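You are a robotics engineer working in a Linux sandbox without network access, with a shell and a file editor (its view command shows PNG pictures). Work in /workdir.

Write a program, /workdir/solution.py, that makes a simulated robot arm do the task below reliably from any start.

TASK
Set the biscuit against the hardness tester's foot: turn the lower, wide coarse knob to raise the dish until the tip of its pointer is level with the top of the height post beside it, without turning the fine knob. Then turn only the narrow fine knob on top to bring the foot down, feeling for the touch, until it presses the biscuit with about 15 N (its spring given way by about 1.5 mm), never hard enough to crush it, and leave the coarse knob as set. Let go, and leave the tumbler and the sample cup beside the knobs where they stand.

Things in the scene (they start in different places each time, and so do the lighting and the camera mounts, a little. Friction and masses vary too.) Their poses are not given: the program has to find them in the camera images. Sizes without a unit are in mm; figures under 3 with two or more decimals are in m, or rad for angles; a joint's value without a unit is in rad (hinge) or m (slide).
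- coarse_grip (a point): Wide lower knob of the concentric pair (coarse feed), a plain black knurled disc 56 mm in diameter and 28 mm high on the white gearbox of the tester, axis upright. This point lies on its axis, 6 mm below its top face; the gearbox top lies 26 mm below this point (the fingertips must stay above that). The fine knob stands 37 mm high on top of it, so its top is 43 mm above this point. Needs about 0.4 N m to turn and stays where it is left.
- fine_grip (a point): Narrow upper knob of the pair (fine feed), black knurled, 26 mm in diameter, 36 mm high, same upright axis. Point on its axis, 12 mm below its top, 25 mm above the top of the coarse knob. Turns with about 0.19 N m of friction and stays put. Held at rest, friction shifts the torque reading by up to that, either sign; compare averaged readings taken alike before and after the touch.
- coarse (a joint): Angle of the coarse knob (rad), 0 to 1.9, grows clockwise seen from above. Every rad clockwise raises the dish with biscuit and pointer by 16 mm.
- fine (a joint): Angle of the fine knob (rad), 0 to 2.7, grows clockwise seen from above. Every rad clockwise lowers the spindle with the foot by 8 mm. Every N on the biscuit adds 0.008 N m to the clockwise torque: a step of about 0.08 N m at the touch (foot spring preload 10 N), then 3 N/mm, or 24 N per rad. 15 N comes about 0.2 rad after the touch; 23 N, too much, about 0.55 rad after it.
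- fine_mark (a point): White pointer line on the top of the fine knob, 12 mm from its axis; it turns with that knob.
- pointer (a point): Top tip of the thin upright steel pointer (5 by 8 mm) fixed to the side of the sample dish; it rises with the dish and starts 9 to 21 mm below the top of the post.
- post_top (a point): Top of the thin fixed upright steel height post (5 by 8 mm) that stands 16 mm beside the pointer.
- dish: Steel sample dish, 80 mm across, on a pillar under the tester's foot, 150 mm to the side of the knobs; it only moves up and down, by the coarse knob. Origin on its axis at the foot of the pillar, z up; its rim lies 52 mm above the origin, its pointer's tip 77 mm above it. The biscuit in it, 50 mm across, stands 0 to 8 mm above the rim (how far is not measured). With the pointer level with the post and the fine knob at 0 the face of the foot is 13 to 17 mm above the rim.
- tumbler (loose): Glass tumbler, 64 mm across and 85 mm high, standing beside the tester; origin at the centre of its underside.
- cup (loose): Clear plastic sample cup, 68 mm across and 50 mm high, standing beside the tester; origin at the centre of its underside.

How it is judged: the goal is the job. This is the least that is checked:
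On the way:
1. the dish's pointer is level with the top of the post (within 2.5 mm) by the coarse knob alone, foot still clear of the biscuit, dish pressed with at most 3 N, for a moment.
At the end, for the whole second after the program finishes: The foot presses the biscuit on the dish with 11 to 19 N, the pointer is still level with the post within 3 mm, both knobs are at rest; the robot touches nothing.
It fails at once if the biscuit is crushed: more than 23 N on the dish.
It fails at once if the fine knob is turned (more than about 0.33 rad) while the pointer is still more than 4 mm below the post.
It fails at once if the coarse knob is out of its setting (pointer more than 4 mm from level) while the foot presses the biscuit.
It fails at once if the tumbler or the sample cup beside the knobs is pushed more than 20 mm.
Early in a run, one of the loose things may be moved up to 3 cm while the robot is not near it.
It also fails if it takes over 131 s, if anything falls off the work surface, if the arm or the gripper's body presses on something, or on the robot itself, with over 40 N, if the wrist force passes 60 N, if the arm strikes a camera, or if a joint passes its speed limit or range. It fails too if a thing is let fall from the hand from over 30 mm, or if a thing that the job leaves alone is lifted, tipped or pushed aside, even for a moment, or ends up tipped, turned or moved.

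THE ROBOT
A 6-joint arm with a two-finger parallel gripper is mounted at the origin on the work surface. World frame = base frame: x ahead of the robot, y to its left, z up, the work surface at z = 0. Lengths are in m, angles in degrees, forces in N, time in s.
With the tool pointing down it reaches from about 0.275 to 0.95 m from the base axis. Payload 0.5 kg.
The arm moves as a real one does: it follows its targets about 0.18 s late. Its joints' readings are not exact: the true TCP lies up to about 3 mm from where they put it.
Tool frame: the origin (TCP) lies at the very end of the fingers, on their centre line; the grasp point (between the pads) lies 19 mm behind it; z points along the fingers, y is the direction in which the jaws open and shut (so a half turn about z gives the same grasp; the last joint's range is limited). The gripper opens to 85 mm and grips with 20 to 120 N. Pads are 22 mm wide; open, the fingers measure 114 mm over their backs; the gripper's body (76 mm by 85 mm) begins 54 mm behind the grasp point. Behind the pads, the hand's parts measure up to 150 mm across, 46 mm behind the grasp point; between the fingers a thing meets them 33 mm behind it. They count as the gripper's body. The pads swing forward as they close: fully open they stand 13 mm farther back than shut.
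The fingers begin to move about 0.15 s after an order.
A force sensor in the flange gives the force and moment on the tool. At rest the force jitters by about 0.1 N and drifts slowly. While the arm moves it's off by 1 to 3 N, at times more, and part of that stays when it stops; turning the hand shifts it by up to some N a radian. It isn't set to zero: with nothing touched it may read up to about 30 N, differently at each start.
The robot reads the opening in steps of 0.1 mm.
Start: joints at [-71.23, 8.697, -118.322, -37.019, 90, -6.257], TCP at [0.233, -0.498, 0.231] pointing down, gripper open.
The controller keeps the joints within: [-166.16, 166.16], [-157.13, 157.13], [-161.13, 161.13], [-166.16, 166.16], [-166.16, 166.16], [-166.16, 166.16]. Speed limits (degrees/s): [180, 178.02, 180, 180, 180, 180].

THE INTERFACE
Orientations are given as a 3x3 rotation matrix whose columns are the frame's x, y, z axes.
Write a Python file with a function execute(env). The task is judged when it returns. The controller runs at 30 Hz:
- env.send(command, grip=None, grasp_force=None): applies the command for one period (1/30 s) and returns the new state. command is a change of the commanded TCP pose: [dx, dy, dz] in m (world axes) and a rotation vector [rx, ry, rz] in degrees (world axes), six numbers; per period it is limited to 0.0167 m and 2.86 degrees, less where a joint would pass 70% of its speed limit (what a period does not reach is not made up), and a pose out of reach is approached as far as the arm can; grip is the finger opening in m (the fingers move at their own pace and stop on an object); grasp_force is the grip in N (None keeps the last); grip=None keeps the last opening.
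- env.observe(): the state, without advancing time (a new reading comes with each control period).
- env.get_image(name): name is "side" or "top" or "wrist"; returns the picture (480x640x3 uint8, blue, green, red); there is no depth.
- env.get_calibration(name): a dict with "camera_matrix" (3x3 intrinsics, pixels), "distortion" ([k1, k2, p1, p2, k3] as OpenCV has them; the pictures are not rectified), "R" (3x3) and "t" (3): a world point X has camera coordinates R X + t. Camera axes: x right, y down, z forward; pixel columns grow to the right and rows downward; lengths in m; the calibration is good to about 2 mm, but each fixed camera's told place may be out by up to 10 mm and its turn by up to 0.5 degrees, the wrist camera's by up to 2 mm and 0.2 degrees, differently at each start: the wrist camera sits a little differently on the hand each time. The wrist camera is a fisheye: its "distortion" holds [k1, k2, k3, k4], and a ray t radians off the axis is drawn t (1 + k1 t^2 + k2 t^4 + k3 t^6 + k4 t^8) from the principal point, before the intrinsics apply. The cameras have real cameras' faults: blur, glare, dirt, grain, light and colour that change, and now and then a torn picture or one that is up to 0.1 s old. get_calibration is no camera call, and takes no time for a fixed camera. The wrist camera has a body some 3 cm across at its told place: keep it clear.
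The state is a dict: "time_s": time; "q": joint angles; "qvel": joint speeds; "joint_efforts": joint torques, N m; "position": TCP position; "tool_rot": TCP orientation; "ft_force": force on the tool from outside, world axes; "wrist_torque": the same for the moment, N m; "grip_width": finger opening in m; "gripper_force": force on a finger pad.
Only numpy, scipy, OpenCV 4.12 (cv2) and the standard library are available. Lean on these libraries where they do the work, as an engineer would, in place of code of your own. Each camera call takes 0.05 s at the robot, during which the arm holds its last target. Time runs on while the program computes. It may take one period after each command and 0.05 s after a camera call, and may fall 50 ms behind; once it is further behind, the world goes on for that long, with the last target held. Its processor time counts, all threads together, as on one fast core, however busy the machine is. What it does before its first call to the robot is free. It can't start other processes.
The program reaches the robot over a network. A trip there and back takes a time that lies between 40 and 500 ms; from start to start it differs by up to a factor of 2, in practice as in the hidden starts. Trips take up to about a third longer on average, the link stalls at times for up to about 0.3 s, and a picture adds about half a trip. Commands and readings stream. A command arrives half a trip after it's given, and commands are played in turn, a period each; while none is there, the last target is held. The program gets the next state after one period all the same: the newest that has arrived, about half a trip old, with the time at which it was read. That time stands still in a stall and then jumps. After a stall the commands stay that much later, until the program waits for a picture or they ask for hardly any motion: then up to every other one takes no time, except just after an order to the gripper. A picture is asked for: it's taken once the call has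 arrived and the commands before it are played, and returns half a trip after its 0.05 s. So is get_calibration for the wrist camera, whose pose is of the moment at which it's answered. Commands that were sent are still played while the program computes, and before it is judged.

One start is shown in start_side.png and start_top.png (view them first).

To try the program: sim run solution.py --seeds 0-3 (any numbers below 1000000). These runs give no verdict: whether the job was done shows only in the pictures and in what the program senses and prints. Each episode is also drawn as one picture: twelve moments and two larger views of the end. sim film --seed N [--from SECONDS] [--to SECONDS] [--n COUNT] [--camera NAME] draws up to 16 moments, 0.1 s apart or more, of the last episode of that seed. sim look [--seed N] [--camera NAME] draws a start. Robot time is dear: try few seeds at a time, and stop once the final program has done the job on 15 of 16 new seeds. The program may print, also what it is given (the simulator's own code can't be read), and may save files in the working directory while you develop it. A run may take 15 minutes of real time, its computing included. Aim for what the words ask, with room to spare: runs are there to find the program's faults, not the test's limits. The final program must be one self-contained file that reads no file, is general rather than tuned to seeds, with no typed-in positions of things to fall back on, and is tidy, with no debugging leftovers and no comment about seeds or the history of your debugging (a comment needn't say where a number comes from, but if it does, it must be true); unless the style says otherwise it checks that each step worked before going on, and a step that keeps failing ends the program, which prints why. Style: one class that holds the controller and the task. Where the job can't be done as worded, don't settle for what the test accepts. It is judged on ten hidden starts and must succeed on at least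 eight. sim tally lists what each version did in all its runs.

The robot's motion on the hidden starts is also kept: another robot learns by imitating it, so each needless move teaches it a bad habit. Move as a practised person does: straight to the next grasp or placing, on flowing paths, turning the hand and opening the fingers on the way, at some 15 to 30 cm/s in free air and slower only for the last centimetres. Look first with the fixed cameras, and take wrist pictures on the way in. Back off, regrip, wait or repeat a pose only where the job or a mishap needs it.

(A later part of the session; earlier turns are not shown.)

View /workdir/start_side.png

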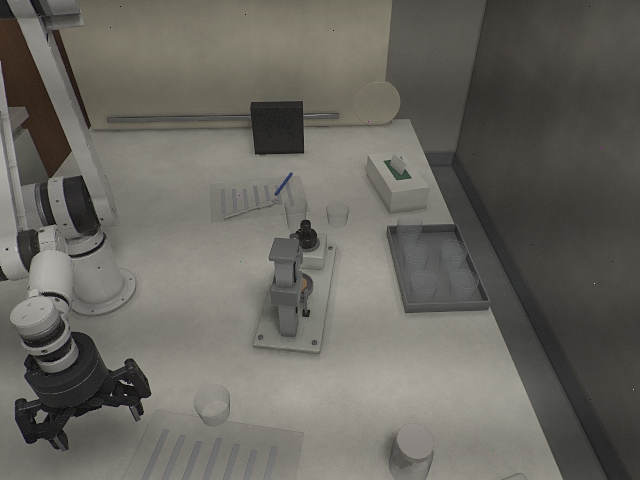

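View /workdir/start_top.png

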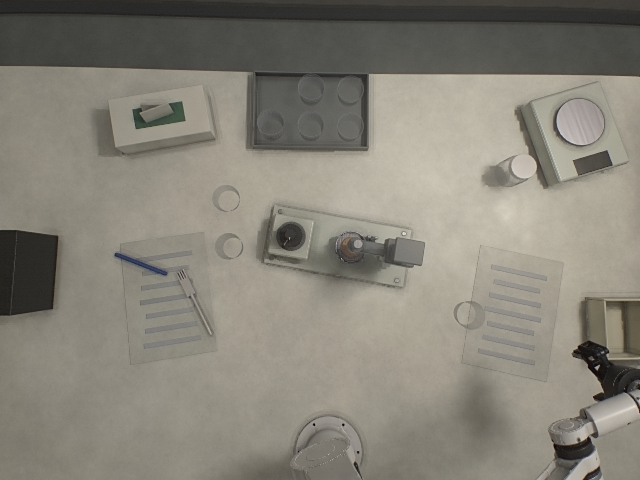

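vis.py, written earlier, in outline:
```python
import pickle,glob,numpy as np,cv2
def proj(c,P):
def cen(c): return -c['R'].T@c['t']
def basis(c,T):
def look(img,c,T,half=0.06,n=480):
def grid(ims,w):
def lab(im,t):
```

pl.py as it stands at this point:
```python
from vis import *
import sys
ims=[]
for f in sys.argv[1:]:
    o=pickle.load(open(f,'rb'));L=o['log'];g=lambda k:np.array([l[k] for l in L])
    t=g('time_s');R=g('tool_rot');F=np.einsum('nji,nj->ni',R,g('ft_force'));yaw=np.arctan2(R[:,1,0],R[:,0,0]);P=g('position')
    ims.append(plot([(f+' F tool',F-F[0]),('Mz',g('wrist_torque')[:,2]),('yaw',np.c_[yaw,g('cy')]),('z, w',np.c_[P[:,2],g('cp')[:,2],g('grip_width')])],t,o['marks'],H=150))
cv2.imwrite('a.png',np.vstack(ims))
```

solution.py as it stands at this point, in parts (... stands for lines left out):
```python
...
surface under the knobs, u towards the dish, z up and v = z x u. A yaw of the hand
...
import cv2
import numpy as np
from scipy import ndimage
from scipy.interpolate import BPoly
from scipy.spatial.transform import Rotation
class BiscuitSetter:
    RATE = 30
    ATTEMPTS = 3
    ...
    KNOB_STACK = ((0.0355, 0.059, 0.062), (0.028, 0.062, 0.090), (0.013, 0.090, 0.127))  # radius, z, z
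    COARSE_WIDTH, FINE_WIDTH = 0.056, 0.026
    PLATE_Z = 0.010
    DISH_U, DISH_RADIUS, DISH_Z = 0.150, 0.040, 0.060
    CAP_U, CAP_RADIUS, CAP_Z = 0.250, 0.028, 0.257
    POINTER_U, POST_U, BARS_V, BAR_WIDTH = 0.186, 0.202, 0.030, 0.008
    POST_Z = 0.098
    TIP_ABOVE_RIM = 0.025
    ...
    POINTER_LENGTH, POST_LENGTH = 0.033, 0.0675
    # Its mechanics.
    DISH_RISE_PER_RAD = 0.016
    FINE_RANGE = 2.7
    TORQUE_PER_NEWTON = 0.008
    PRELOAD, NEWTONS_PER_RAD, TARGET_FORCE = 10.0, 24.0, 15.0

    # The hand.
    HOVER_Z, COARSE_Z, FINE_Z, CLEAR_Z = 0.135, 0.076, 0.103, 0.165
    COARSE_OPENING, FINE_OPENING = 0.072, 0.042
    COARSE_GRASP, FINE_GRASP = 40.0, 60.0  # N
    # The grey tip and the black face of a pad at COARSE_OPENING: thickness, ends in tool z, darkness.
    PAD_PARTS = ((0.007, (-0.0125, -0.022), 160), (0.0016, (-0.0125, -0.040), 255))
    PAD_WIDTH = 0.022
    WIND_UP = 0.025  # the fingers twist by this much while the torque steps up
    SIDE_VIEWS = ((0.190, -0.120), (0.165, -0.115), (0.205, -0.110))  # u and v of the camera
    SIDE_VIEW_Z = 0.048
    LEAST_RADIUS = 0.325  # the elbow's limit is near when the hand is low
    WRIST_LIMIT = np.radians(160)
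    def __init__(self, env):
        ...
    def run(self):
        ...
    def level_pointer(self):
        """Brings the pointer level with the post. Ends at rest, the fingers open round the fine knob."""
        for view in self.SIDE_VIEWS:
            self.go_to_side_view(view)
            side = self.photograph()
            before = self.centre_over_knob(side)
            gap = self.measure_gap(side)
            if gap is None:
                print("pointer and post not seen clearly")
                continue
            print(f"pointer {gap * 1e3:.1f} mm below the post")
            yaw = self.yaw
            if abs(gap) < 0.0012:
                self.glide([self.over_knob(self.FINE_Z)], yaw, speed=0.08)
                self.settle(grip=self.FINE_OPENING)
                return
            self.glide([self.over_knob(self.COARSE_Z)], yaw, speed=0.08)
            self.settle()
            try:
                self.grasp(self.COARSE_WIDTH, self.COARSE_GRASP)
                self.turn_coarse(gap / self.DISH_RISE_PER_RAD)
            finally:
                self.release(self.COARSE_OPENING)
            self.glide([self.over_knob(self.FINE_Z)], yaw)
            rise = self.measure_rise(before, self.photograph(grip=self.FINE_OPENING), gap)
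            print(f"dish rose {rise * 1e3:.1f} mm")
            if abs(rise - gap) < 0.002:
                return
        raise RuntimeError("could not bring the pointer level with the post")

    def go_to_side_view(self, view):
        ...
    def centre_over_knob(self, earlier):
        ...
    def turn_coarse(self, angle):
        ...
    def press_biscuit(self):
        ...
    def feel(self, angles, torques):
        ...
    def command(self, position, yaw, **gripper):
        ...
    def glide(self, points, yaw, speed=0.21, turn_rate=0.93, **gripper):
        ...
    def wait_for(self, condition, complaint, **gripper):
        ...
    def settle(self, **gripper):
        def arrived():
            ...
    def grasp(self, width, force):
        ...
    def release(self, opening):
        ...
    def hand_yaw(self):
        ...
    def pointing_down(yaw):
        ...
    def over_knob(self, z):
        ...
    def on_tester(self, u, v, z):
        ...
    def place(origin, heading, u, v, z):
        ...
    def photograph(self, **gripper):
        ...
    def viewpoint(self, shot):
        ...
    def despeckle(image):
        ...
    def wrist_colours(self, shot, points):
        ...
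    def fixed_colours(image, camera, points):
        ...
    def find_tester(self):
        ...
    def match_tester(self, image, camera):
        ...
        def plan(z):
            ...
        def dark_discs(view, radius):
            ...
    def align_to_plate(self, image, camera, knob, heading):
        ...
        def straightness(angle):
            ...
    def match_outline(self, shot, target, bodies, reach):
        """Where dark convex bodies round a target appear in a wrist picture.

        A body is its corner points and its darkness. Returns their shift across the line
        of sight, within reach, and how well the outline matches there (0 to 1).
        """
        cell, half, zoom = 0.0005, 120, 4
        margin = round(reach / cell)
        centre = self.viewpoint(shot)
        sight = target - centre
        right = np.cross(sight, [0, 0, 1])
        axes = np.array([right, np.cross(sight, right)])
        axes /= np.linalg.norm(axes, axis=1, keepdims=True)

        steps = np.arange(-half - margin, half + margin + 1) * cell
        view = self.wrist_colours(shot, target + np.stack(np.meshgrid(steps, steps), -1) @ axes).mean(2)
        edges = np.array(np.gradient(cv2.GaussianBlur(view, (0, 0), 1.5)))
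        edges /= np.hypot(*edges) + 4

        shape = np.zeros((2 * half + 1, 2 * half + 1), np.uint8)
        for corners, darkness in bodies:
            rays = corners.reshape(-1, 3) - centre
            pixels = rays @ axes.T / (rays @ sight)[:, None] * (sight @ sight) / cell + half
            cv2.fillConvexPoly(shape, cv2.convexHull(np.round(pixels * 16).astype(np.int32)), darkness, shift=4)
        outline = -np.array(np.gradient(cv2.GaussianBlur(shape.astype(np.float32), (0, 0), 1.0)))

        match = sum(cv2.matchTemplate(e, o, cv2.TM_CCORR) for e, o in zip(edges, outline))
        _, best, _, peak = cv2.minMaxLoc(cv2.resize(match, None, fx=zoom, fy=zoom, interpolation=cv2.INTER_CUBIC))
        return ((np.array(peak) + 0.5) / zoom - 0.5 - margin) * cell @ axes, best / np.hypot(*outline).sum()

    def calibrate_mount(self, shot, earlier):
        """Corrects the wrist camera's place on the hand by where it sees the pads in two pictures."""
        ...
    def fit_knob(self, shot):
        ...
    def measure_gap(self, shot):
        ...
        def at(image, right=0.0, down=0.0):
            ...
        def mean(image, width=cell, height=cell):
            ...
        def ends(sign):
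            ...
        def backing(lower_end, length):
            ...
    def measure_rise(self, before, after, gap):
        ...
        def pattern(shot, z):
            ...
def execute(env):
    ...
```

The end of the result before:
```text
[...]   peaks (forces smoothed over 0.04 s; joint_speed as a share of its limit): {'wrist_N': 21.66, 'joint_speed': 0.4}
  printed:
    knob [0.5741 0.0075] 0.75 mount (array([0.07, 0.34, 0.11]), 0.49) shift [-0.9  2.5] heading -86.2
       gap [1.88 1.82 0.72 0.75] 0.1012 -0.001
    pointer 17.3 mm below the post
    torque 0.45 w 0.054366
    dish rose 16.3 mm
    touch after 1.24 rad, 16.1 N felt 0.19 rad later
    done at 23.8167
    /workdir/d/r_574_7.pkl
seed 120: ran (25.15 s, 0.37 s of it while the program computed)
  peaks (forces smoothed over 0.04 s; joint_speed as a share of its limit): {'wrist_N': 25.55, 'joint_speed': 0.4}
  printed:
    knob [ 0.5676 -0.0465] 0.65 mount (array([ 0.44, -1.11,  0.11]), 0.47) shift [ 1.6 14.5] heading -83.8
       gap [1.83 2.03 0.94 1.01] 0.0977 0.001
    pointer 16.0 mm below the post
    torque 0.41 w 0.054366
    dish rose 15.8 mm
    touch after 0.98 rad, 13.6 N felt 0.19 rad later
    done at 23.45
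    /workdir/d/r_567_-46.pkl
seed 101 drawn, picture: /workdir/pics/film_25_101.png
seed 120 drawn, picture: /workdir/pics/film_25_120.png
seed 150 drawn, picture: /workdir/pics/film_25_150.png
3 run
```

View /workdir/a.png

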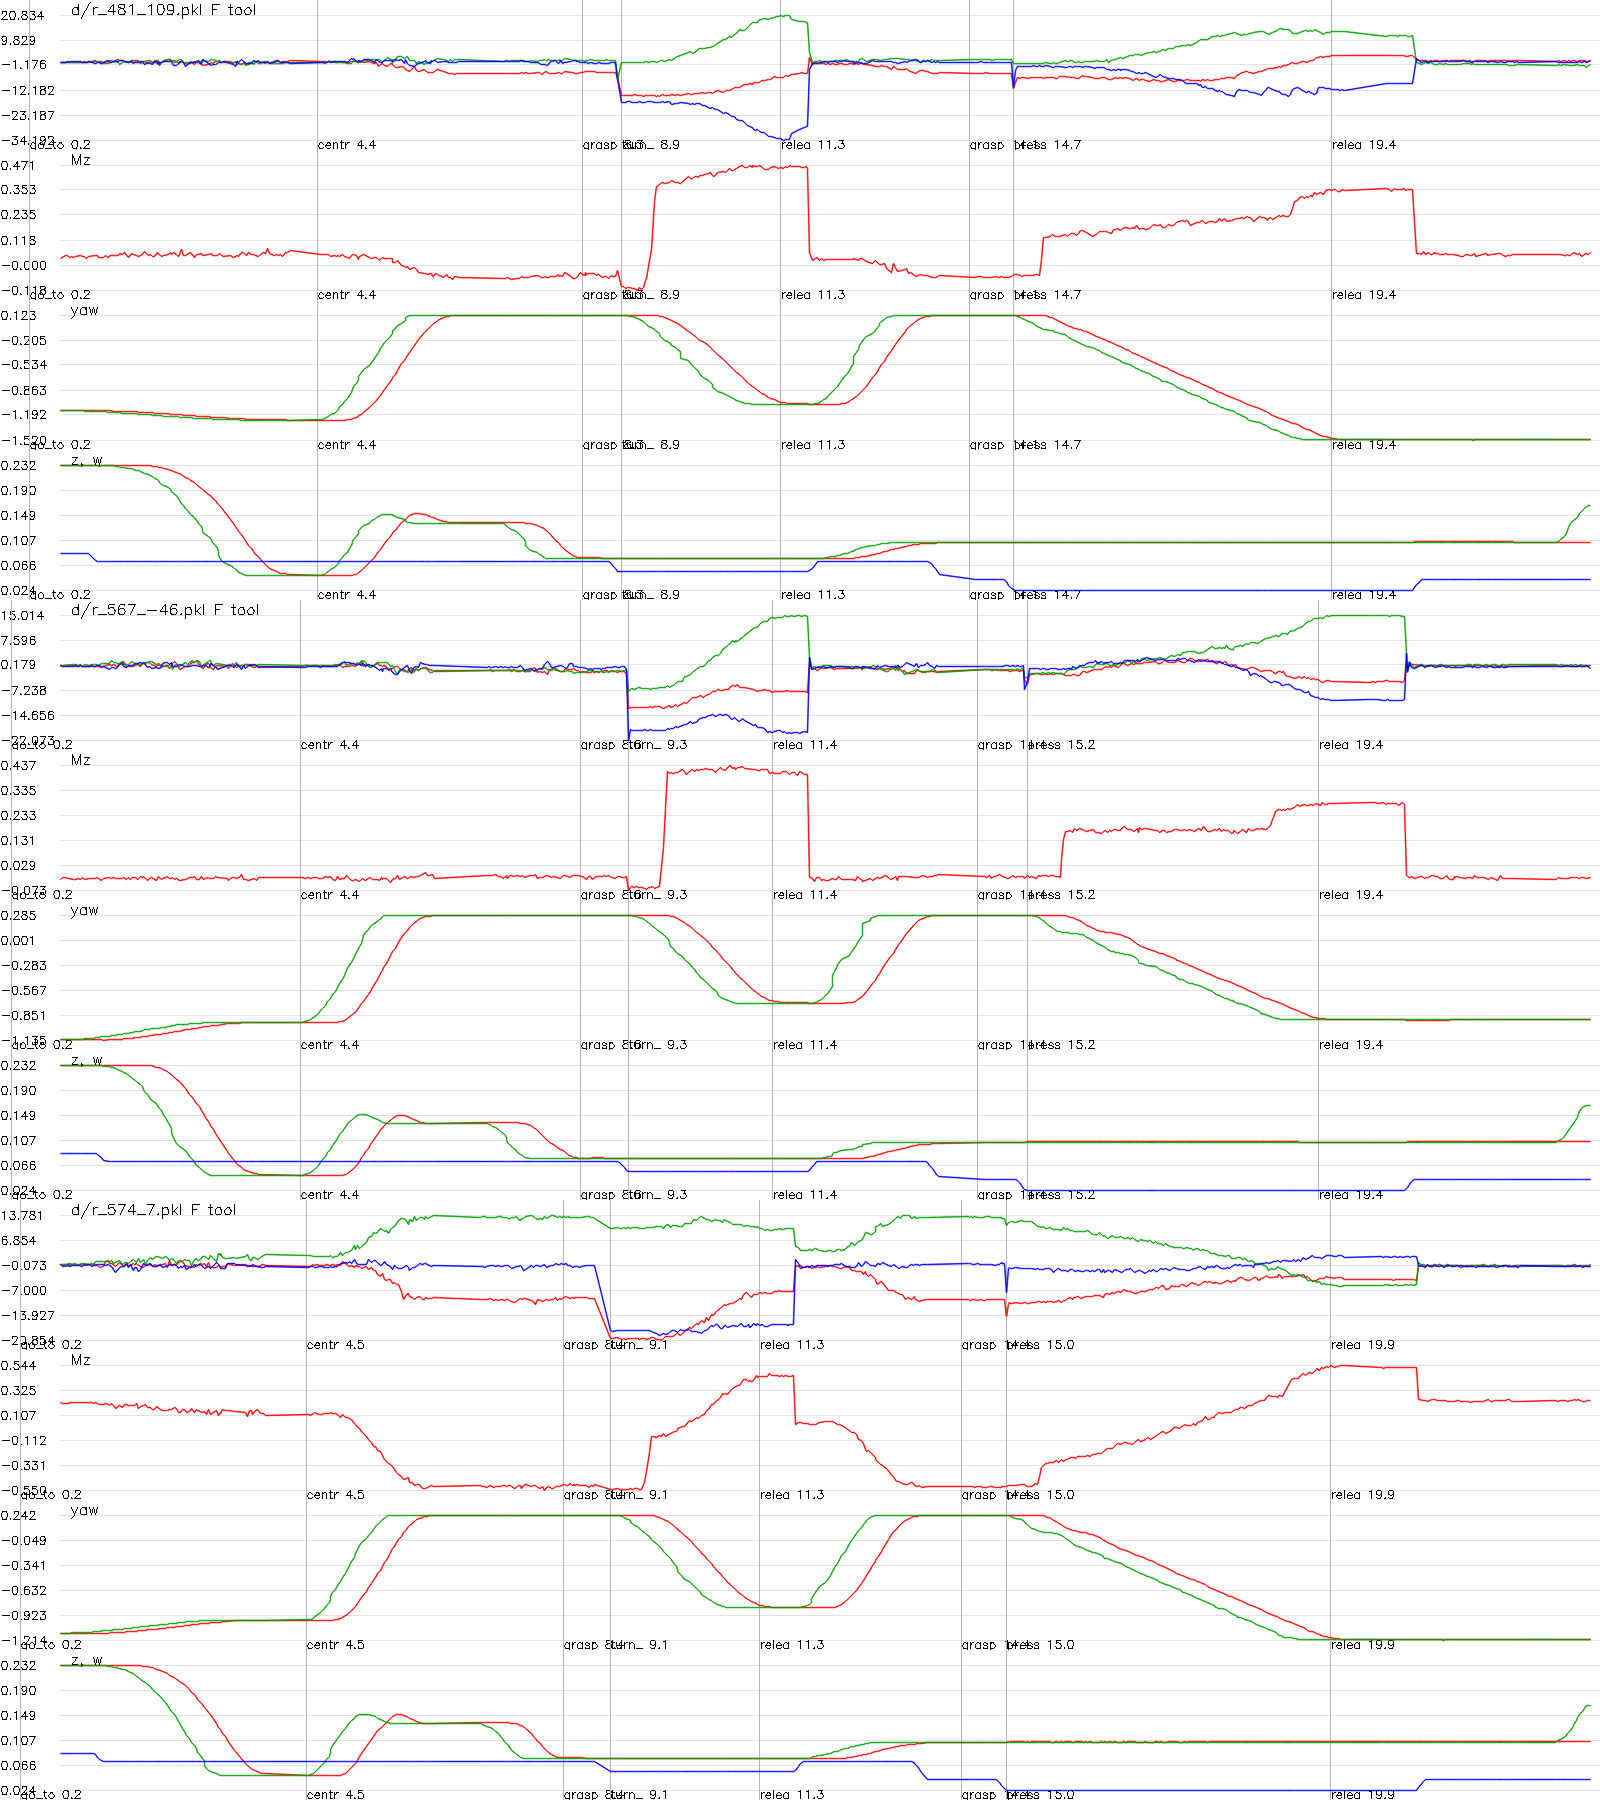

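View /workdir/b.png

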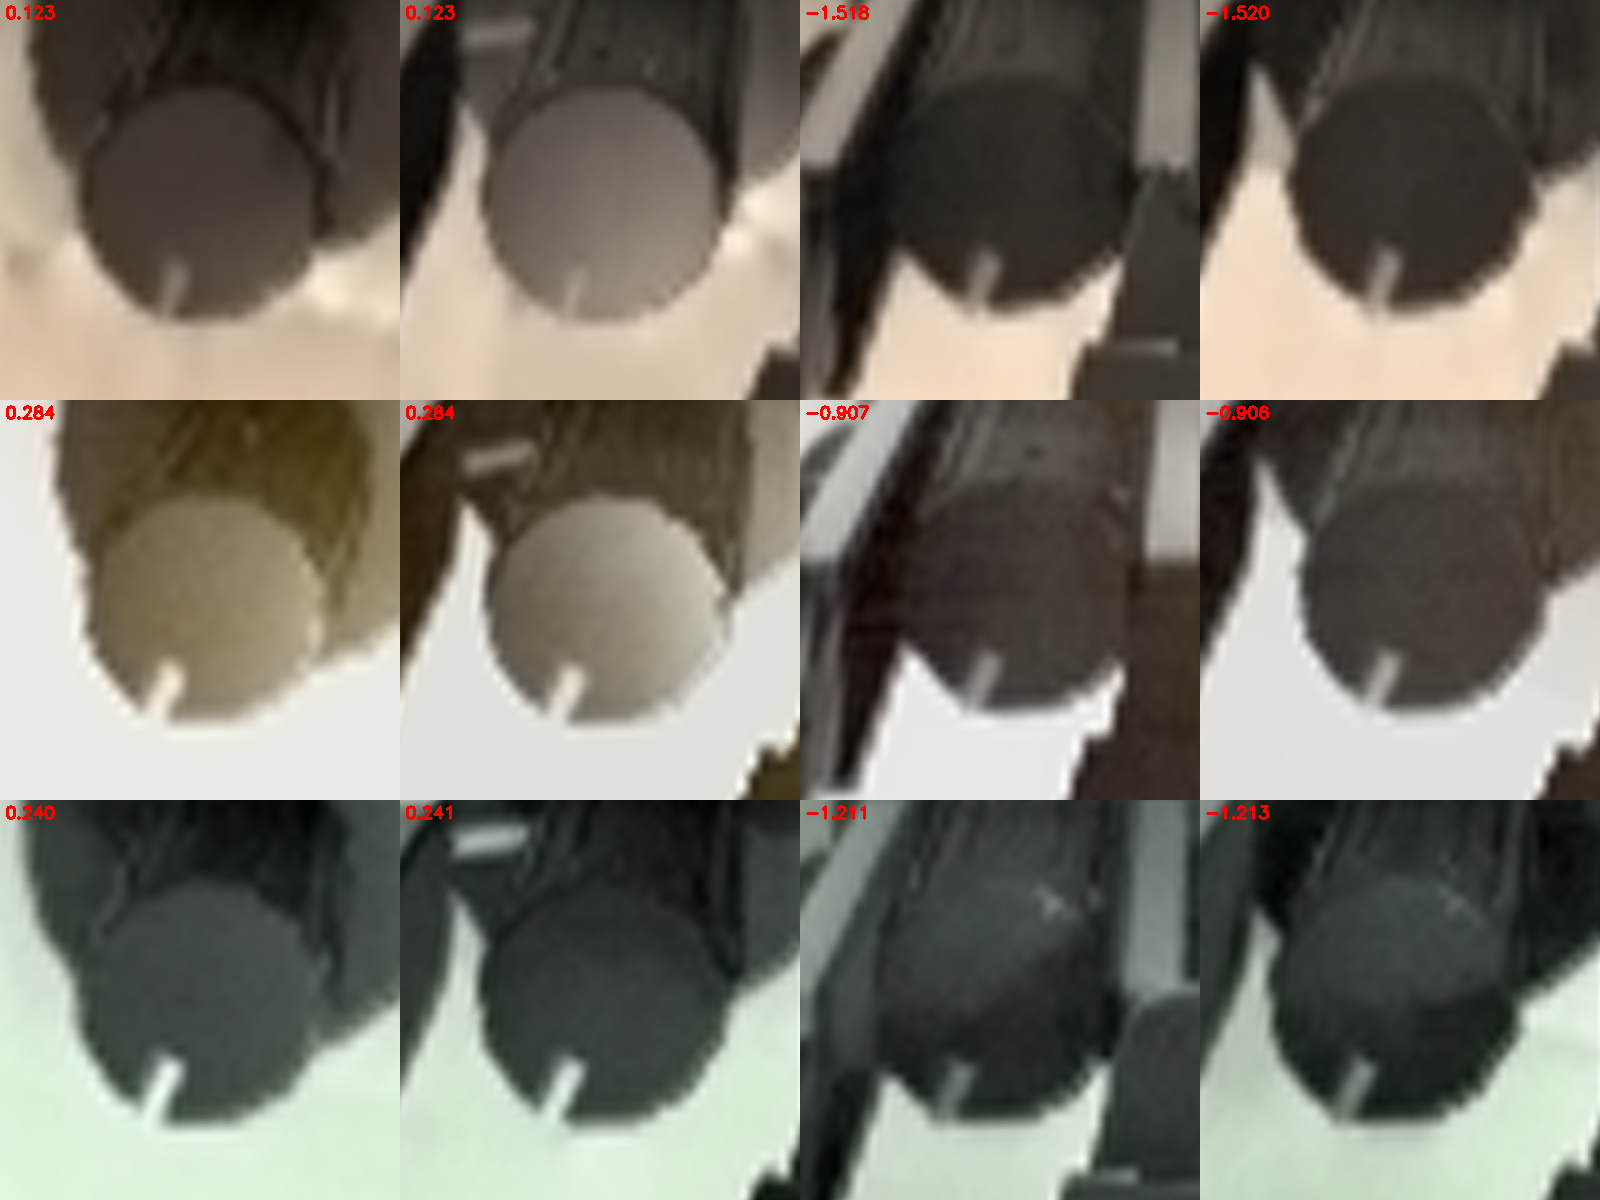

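```bash
cd /workdir; python3 - <<'E'
s=open('solution.py').read()
def rep(a,b,new):
    global s
    i=s.index(a);j=s.index(b,i);s=s[:i]+new+s[j:]
rep('        shape = np.zeros((2 * half','        match = sum(','''        size = 2 * half + 1
        shape = np.zeros((size * zoom, size * zoom), np.uint8)
        for corners, darkness in bodies:
            rays = corners.reshape(-1, 3) - centre
            pixels = (rays @ axes.T / (rays @ sight)[:, None] * (sight @ sight) / cell + size / 2) * zoom
            cv2.fillConvexPoly(shape, cv2.convexHull(pixels.astype(np.int32)), darkness)
        shape = cv2.resize(shape, (size, size), interpolation=cv2.INTER_AREA).astype(np.float32)
        outline = -np.array(np.gradient(cv2.GaussianBlur(shape, (0, 0), 1.0)))

''')
open('solution.py','w').write(s)
E
cat > fing3.py <<'E'
from vis import *
from solution import BiscuitSetter as B
D=[];m0=None
for f in sorted(glob.glob('d/old/r_*')):
    o=pickle.load(open(f,'rb'));b=B.__new__(B);b.lens=o['lens'];S=o['shots'];s=S[0];st=s['s']
    b.mount_rotation=s['R']@st['tool_rot'];m0=st['tool_rot'].T@(s['centre']-st['position'])
    D.append((b,[dict(image=s['image'].astype(np.float32),tcp=s['s']['position'],tool=s['s']['tool_rot']) for s in S]))
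for f in sorted(glob.glob('d/r_*')):
    o=pickle.load(open(f,'rb'));b=B.__new__(B);b.lens=o['lens'];b.mount_rotation=o['mr'];b.mount_offset=m0;b.knob=o['knob']
    S=[dict(s,image=s['image'].astype(np.float32)) for s in o['shots']];K=[b.fit_knob(S[i])[0] for i in(1,2,4)]
    A=np.vstack([np.c_[np.eye(2),S[i]['tool'][:2,:2]] for i in(2,4)]);x=np.linalg.solve(A,np.r_[K[1],K[2]])
    print(f,'two-view axis',x[:2],'e',x[2:]*1e3,'hover error in tool',S[1]['tool'][:2,:2].T@(K[0]-x[:2])*1e3);D.append((b,S))
for parts in(((0.007,(-.0125,-.022),160),(.0016,(-.0125,-.04),255)),((0.007,(-.0125,-.022),160),(.002,(-.0125,-.04),255)),((0.007,(-.0125,-.022),160),(.002,(-.0125,-.045),255)),((0.007,(-.012,-.022),200),(.002,(-.012,-.04),255))):
  B.PAD_PARTS=parts;print(parts)
  for a,c in((0,0),(1,1),(1,0)):
    R=[]
    for b,S in D:
        b.mount_offset=m0;b.calibrate_mount(S[a],S[c]);sh,m=b.dbg_mount;R.append([sh[0]+.42*sh[2],sh[1]+.1*sh[2],m])
    R=np.array(R).round(2);print('  ',R[:,0],R[:,1],R[:,2].min())
E
python3 fing3.py
```

```text
d/r_481_109.pkl two-view axis [0.4802 0.1101] e [1.2327 0.4179] hover error in tool [1.2094 0.4463]
d/r_567_-46.pkl two-view axis [ 0.5662 -0.0464] e [ 1.5202 -0.4688] hover error in tool [ 1.7973 -0.636 ]
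d/r_574_7.pkl two-view axis [0.5747 0.0074] e [-0.3686  0.0208] hover error in tool [-0.3523 -0.0935]
((0.007, (-0.0125, -0.022), 160), (0.0016, (-0.0125, -0.04), 255))
   [ 1.21 -0.37  0.52 -0.53  0.87  0.25  1.21  1.    0.25] [ 0.37  0.62 -1.23  0.71 -1.01  0.39  0.37 -0.97  0.39] 0.46
   [ 1.18 -0.53  0.   -0.62  1.39  0.12  1.18  1.39  0.12] [ 0.49  0.71 -0.84  1.07 -0.88  0.35  0.49 -0.88  0.35] 0.45
   [ 0.92 -0.66  0.19 -0.59  1.    0.12  0.92  1.13  0.12] [ 0.42  0.68 -1.04  0.95 -0.97  0.35  0.42 -0.94  0.35] 0.47
((0.007, (-0.0125, -0.022), 160), (0.002, (-0.0125, -0.04), 255))
   [ 0.59 -1.01  0.25 -0.91  0.52  0.25  0.59  0.65  0.25] [ 0.08  0.45 -1.29  0.61 -1.23  0.39  0.08 -1.19  0.39] 0.46
   [ 0.25 -1.53  0.03 -0.62  0.62 -0.01  0.25  0.62  0.12] [-0.13  0.33 -0.96  1.07 -1.07  0.32 -0.13 -1.07  0.35] 0.45
   [ 0.38 -1.53  0.09 -0.81  0.52  0.12  0.38  0.52  0.12] [-0.1   0.33 -1.2   0.77 -1.23  0.35 -0.1  -1.23  0.35] 0.47
((0.007, (-0.0125, -0.022), 160), (0.002, (-0.0125, -0.045), 255))
   [ 1.28 -0.46 -0.29 -0.4   1.03 -0.75  1.28  1.03 -0.75] [ 0.64  0.98 -1.29  0.74 -0.58  0.    0.64 -0.58  0.  ] 0.45
   [ 1.28 -0.36 -0.45 -0.53  1.17 -0.4   1.28  1.17 -0.4 ] [ 0.64  1.14 -1.21  0.71 -0.55  0.22  0.64 -0.55  0.22] 0.47
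   [ 1.25 -0.36 -0.29 -0.53  1.17 -0.4   1.25  1.03 -0.4 ] [ 0.76  1.14 -1.29  0.71 -0.55  0.22  0.76 -0.58  0.22] 0.48
((0.007, (-0.012, -0.022), 200), (0.002, (-0.012, -0.04), 255))
   [ 0.35 -1.14 -0.01 -1.27  0.12  0.12  0.35  0.25  0.12] [ 0.02  0.43 -1.36  0.4  -1.32  0.35  0.02 -1.29  0.35] 0.44
   [ 0.25 -1.76 -0.1  -0.94  0.02 -0.28  0.25 -0.01 -0.28] [-0.13  0.14 -0.99  0.73 -1.48  0.26 -0.13 -1.36  0.26] 0.44
   [ 0.25 -1.5  -0.04 -1.04  0.12 -0.28  0.25  0.12 -0.28] [-0.13  0.21 -1.23  0.58 -1.32  0.26 -0.13 -1.32  0.26] 0.46
```

```bash
cd /workdir; python3 - <<'E'
s=open('solution.py').read()
def sub(a,b):
    global s
    assert s.count(a)==1,a;s=s.replace(a,b)
sub("(0.0016, (-0.0125, -0.040), 255)","(0.002, (-0.0125, -0.045), 255)")
sub('''            try:
                self.grasp(self.COARSE_WIDTH''','''            try:
                self.command(self.over_knob(self.COARSE_Z + self.PAD_SWING), yaw)
                self.grasp(self.COARSE_WIDTH''')
sub('''    WIND_UP =''','''    PAD_SWING = 0.0013  # the hand rises by this as the closing pads swing forward on the coarse knob
    WIND_UP =''')
sub("HOVER_Z, COARSE_Z, FINE_Z, CLEAR_Z = 0.135, 0.076,","HOVER_Z, COARSE_Z, FINE_Z, CLEAR_Z = 0.135, 0.075,")
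open('solution.py','w').write(s)
E
mkdir d/old2; mv d/r_* d/old2; (cat solution.py; echo "AFTER=1"; cat wrap.py) > dev.py; sim run dev.py --seeds 150,200-202 ; python3 pl.py d/r_*
```

View /workdir/a.png

```text
seed 150: ran (25.46 s, 0.18 s of it while the program computed)
  peaks (forces smoothed over 0.04 s; joint_speed as a share of its limit): {'wrist_N': 20.63, 'joint_speed': 0.41}
  printed:
    knob [0.4801 0.1104] 0.73 mount (array([0.97, 0.57, 0.75]), 0.52) shift [4.1 6.4] heading -97.0
       gap [1.86 1.76 0.73 0.66] 0.1012 -0.001
    pointer 18.5 mm below the post
    torque 0.48 w 0.054366
    dish rose 18.3 mm
    touch after 1.46 rad, 14.2 N felt 0.19 rad later
    done at 20.3583
       gap [1.85 2.07 0.71 0.85] 0.1007 -0.001
    FINAL GAP mm 1.0
    /workdir/d/r_480_110.pkl
seed 200: ran (28.56 s, 0.16 s of it while the program computed)
  peaks (forces smoothed over 0.04 s; joint_speed as a share of its limit): {'wrist_N': 19.74, 'joint_speed': 0.4}
  printed:
    knob [0.5446 0.0627] 0.7 mount (array([ 1.02, -0.07,  0.68]), 0.52) shift [5.6 9.7] heading -102.8
       gap [1.91 2.06 0.69 0.63] 0.0987 -0.0005
    pointer 15.5 mm below the post
    torque 0.16 w 0.054366
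    dish rose 15.0 mm
    touch after 1.59 rad, 17.9 N felt 0.19 rad later
    done at 23.0167
       gap [1.84 2.15 0.79 0.75] 0.099 -0.0005
    FINAL GAP mm 1.0
    /workdir/d/r_544_62.pkl
seed 201: ran (23.69 s, 0.34 s of it while the program computed)
  peaks (forces smoothed over 0.04 s; joint_speed as a share of its limit): {'wrist_N': 21.79, 'joint_speed': 0.4}
  printed:
    knob [0.5795 0.0395] 0.74 mount (array([ 0.42, -0.22,  0.25]), 0.48) shift [ 1.5 -4.5] heading -86.5
       gap [1.86 1.76 0.73 0.88] 0.0965 0.0
    pointer 13.0 mm below the post
    torque 0.47 w 0.054366
    dish rose 13.0 mm
    touch after 0.90 rad, 14.6 N felt 0.19 rad later
    done at 18.65
       gap [1.84 2.1  0.74 0.74] 0.0967 0.0
    FINAL GAP mm 0.5
    /workdir/d/r_579_39.pkl
seed 202: ran (26.97 s, 0.24 s of it while the program computed)
  peaks (forces smoothed over 0.04 s; joint_speed as a share of its limit): {'wrist_N': 16.99, 'joint_speed': 0.36}
  printed:
    knob [0.5149 0.0227] 0.72 mount (array([-0.4 , -0.29, -0.32]), 0.47) shift [-3.1  5.7] heading -82.2
       gap [2.04 2.21 0.82 0.66] 0.098 -0.0007
    pointer 12.3 mm below the post
    torque 0.35 w 0.054366
    dish rose 12.3 mm
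    touch after 0.94 rad, 15.5 N felt 0.19 rad later
    done at 21.0583
       gap [1.98 2.23 0.71 0.67] 0.0977 -0.0007
    FINAL GAP mm 0.25
    /workdir/d/r_514_22.pkl
seed 150 drawn, picture: /workdir/pics/film_29_150.png
seed 200 drawn, picture: /workdir/pics/film_29_200.png
seed 201 drawn, picture: /workdir/pics/film_29_201.png
seed 202 drawn, picture: /workdir/pics/film_29_202.png
4 run
```

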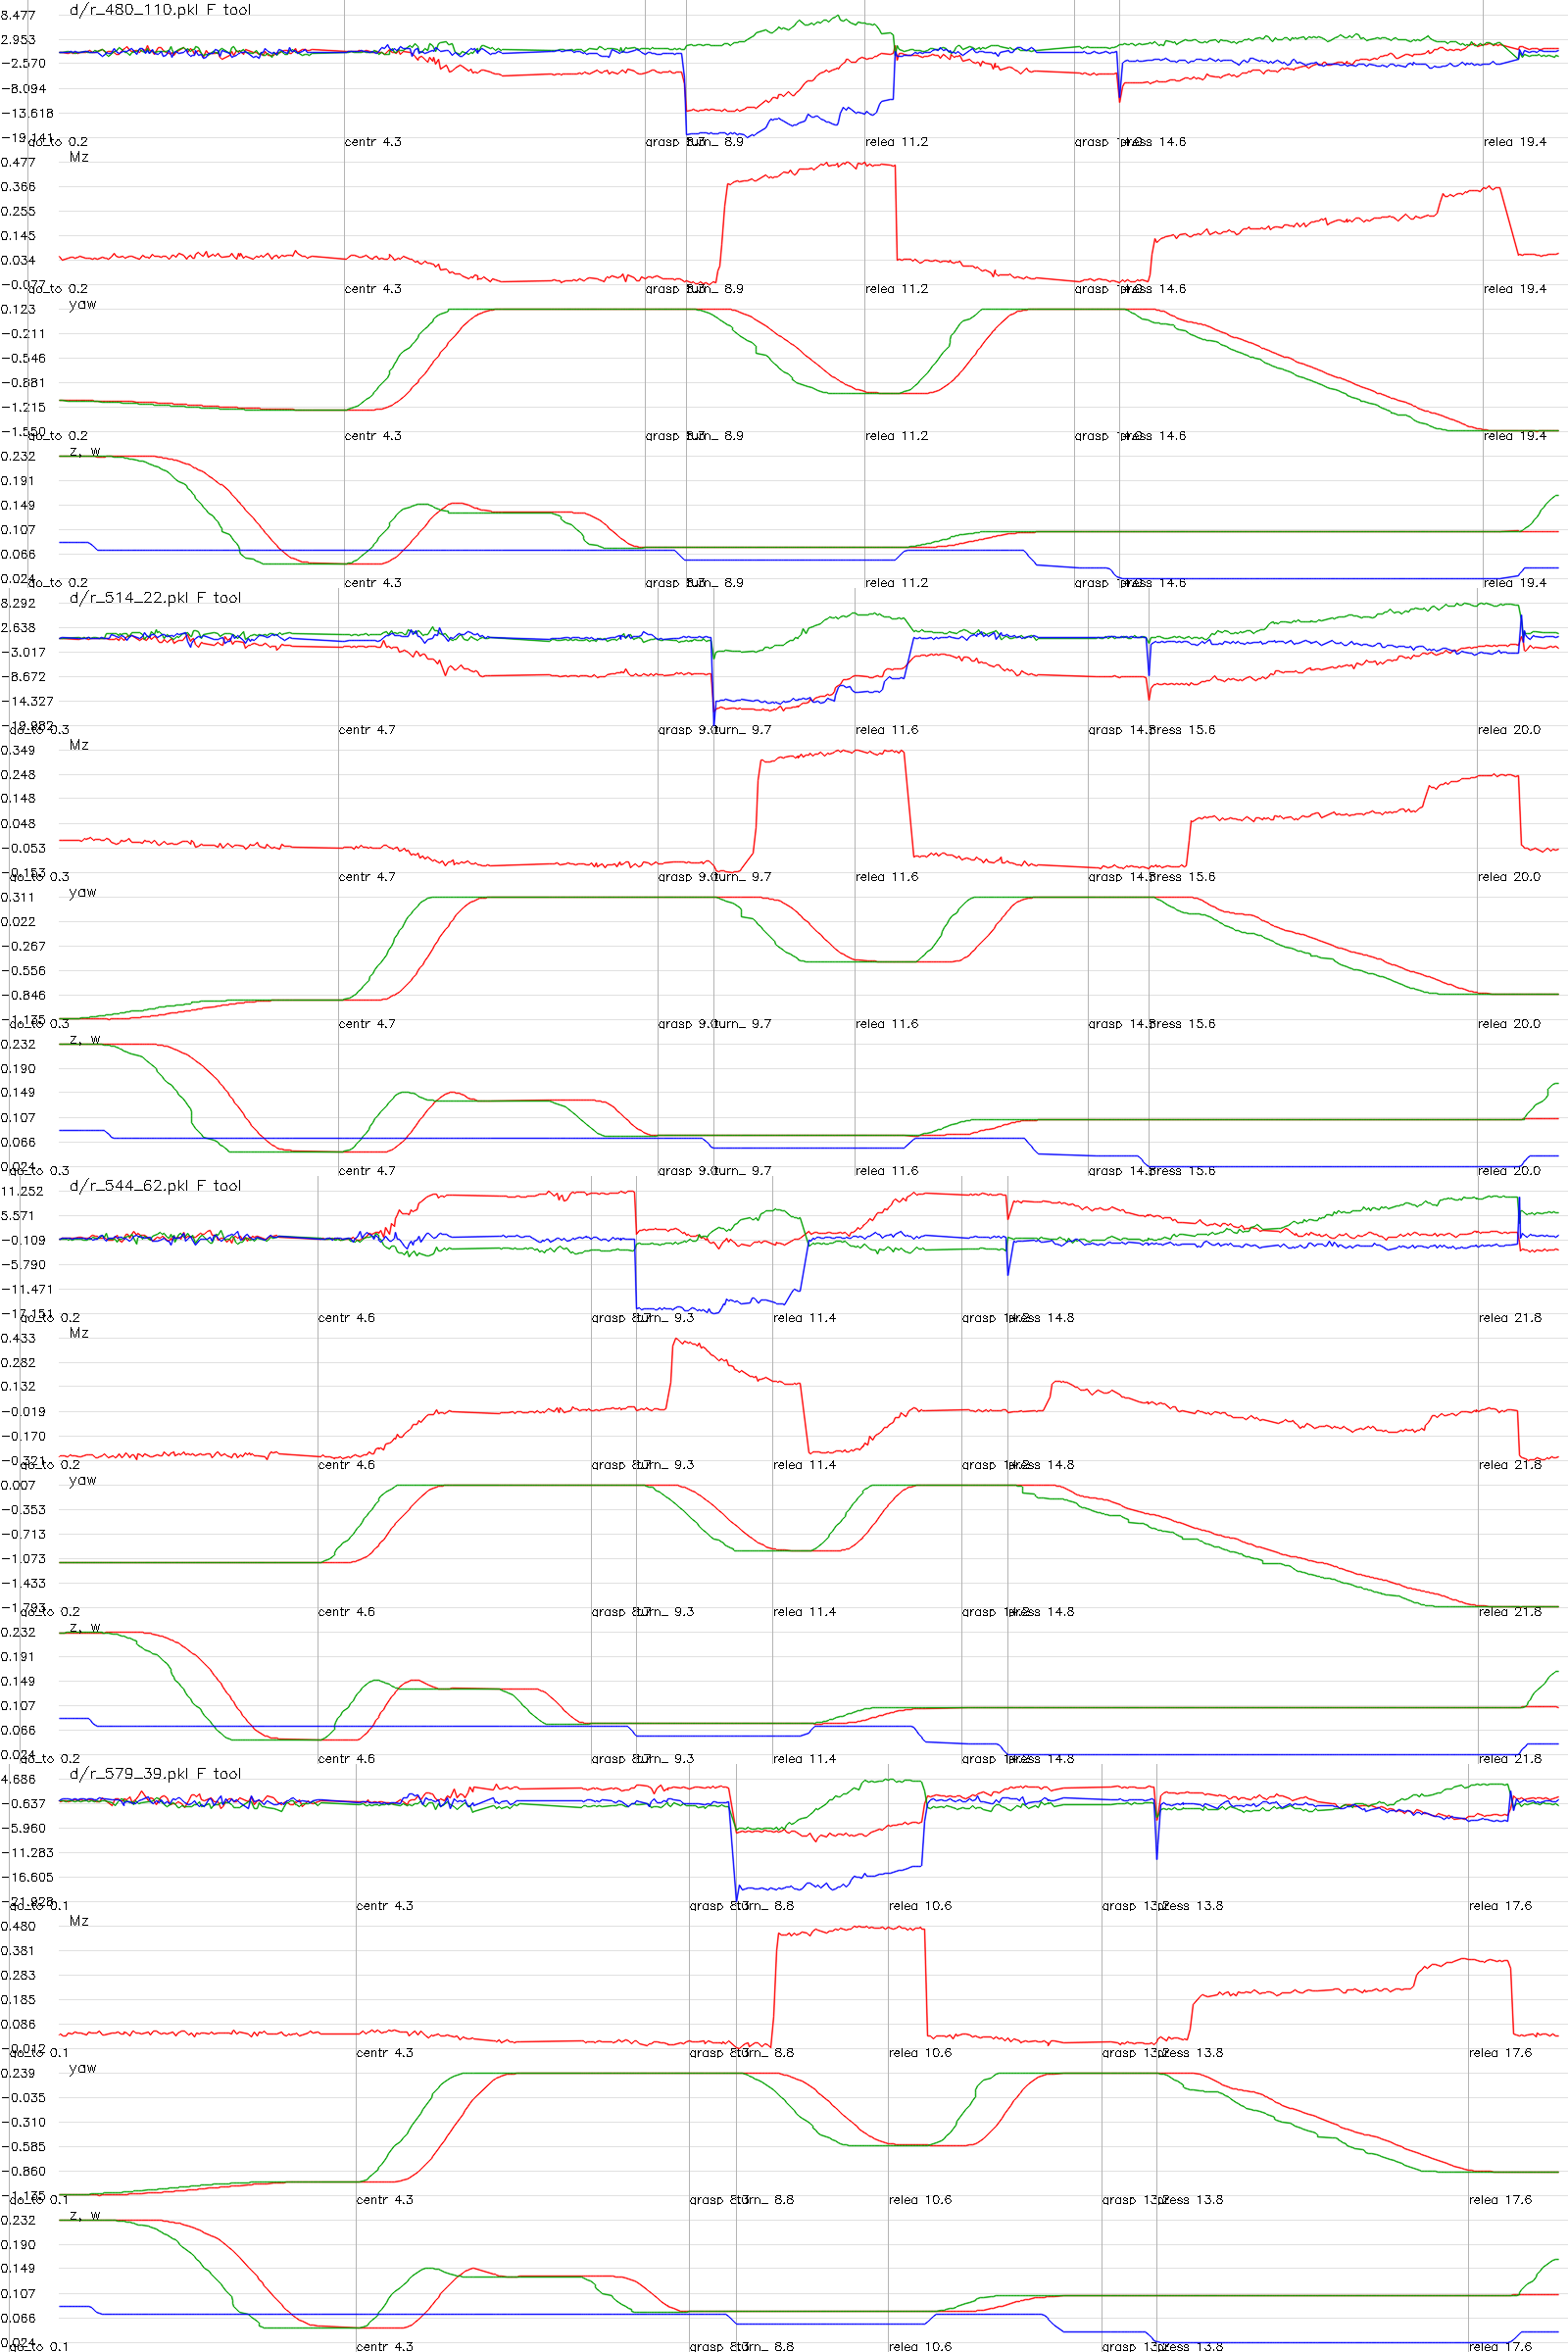

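```bash
cd /workdir; cat > simfeel.py <<'E'
from vis import *
def feel(angles,torques,W,ridge):
    r=angles>angles[-1]-W;angles,torques=angles[r],torques[r]
    if angles[-1]-angles[0]<.15 or len(angles)<8: return angles[-1],0.
    touches=np.arange(angles[-1]+.025,angles[0]+.1,-.004)
    F=np.interp(angles-touches[:,None],[-.025,0,1],[0,10,34])
    V=np.vander(angles-angles.mean(),3)
    P=np.eye(len(angles))-V@np.linalg.solve(V.T@V+np.diag([ridge,0,0]),V.T)
    d=torques/.008-F;b=((d@P)*d).sum(1).argmin();e=F[b]@P
    return touches[b],(torques/.008@e)/(F[b]@e+1e-6)*F[b,-1]
def trial(rng,W,ridge,sig):
    T=rng.uniform(.6,2.2);D=int(rng.uniform(8,28));A=rng.uniform(0,.6);A2=rng.uniform(0,.12);p,p2=rng.uniform(0,6.3,2)
    cmd=[0.]*40;touch=0;rate=0;last=.03;a=[];t=[];n=0;stall=0
    for i in range(1500):
        rate=np.clip((touch+.208-cmd[-1])/.12,0,min(rate+.08,.6));cmd.append(cmd[-1]+rate/30)
        n=.6*n+.8*sig*rng.standard_t(5)*.78
        if stall: stall-=1;continue
        if rng.random()<.015: stall=rng.integers(2,10)
        x=cmd[-D]
        if x<last+.002: continue
        last=x;a.append(x);t.append(A*np.sin(x+p)+A2*np.sin(2*x+p2)+n+.008*np.interp(x-T,[-.025,0,1],[0,10,34]))
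        touch,f=feel(np.array(a),np.array(t),W,ridge)
        if x>touch+.183 or x>2.66: break
    return np.interp(cmd[-1]-T,[-.025,0,1],[0,10,34]),f
for sig in(.008,.014):
  for W,ridge in((.75,1e3),(.55,1e3),(.75,.003),(.9,.003),(.75,1e-5),(.6,.003)):
    rng=np.random.default_rng(1);R=np.array([trial(rng,W,ridge,sig) for i in range(400)])
    print(sig,W,ridge,'fail',((R[:,0]<11)|(R[:,0]>19)).mean(),'true',np.percentile(R[:,0],[1,50,99,100]),'felt',np.percentile(R[:,1],[1,10,90,99]))
for f in glob.glob('d/r_*')+glob.glob('d/old2/r_*'):
    o=pickle.load(open(f,'rb'));t0,t1=o['marks'][6][1],o['marks'][7][1];L=[l for l in o['log'] if t0<=l['time_s']<=t1]
    y=np.array([np.arctan2(l['tool_rot'][1,0],l['tool_rot'][0,0]) for l in L]);a=y[0]-y;m=np.array([l['wrist_torque'][2] for l in L]);k=(a>.05)&(a<a[-1]-.25)
    c=np.polyfit(a[k],m[k],2);print(f,c,np.std(m[k]-np.polyval(c,a[k])))
E
OMP_NUM_THREADS=1 python3 simfeel.py
```

```text
0.008 0.75 1000.0 fail 0.245 true [ 0.     14.9589 15.8652 17.5553] felt [ 7.6228  9.8213 18.0335 21.1109]
0.008 0.55 1000.0 fail 0.09 true [ 0.     14.992  15.6804 16.0746] felt [ 7.6859 10.3854 17.1853 19.6881]
0.008 0.75 0.003 fail 0.0525 true [ 0.     14.9937 16.2269 17.8547] felt [ 7.7416 12.2486 16.351  17.7439]
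0.008 0.9 0.003 fail 0.025 true [ 0.     14.9931 16.0096 16.8087] felt [ 9.9187 12.5144 16.5811 18.4625]
0.008 0.75 1e-05 fail 0.0775 true [ 0.     14.9985 15.7964 17.4971] felt [ 8.3293 11.8437 16.7826 18.5625]
0.008 0.6 0.003 fail 0.045 true [ 0.     14.9879 15.4852 17.8419] felt [ 8.9132 12.0516 16.55   17.9536]
0.014 0.75 1000.0 fail 0.4225 true [ 0.     14.7413 15.5133 16.192 ] felt [ 7.4483  8.4122 17.0971 21.4792]
0.014 0.55 1000.0 fail 0.4775 true [ 0.     12.1432 15.7229 20.2933] felt [ 7.3513  8.0257 16.5869 18.8573]
0.014 0.75 0.003 fail 0.3825 true [ 0.     14.8863 15.9566 26.128 ] felt [ 7.3953  7.9641 17.0907 20.6189]
0.014 0.9 0.003 fail 0.3175 true [ 0.     14.9181 15.3135 16.1162] felt [ 7.3553  8.1347 17.644  20.6786]
0.014 0.75 1e-05 fail 0.45 true [ 0.     14.1384 16.1493 18.9407] felt [ 7.3148  7.9283 17.1006 21.2827]
0.014 0.6 0.003 fail 0.485 true [ 0.     12.1483 15.64   16.7464] felt [ 7.4735  8.0876 16.6442 20.5416]
d/r_480_110.pkl [-0.0213  0.1034  0.1286] 0.007322993284535989
d/r_579_39.pkl [-0.0093  0.0311  0.203 ] 0.0054110001116112715
d/r_544_62.pkl [ 0.1057 -0.3666  0.172 ] 0.009270009440742697
d/r_514_22.pkl [ 0.0525 -0.0064  0.0668] 0.0061859568071882835
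d/old2/r_567_-46.pkl [ 0.0056 -0.0048  0.1709] 0.006091576911267317
d/old2/r_574_7.pkl [ 0.069   0.4469 -0.3457] 0.009527273111105993
d/old2/r_481_109.pkl [-0.0205  0.1014  0.1278] 0.007077670822416566
```

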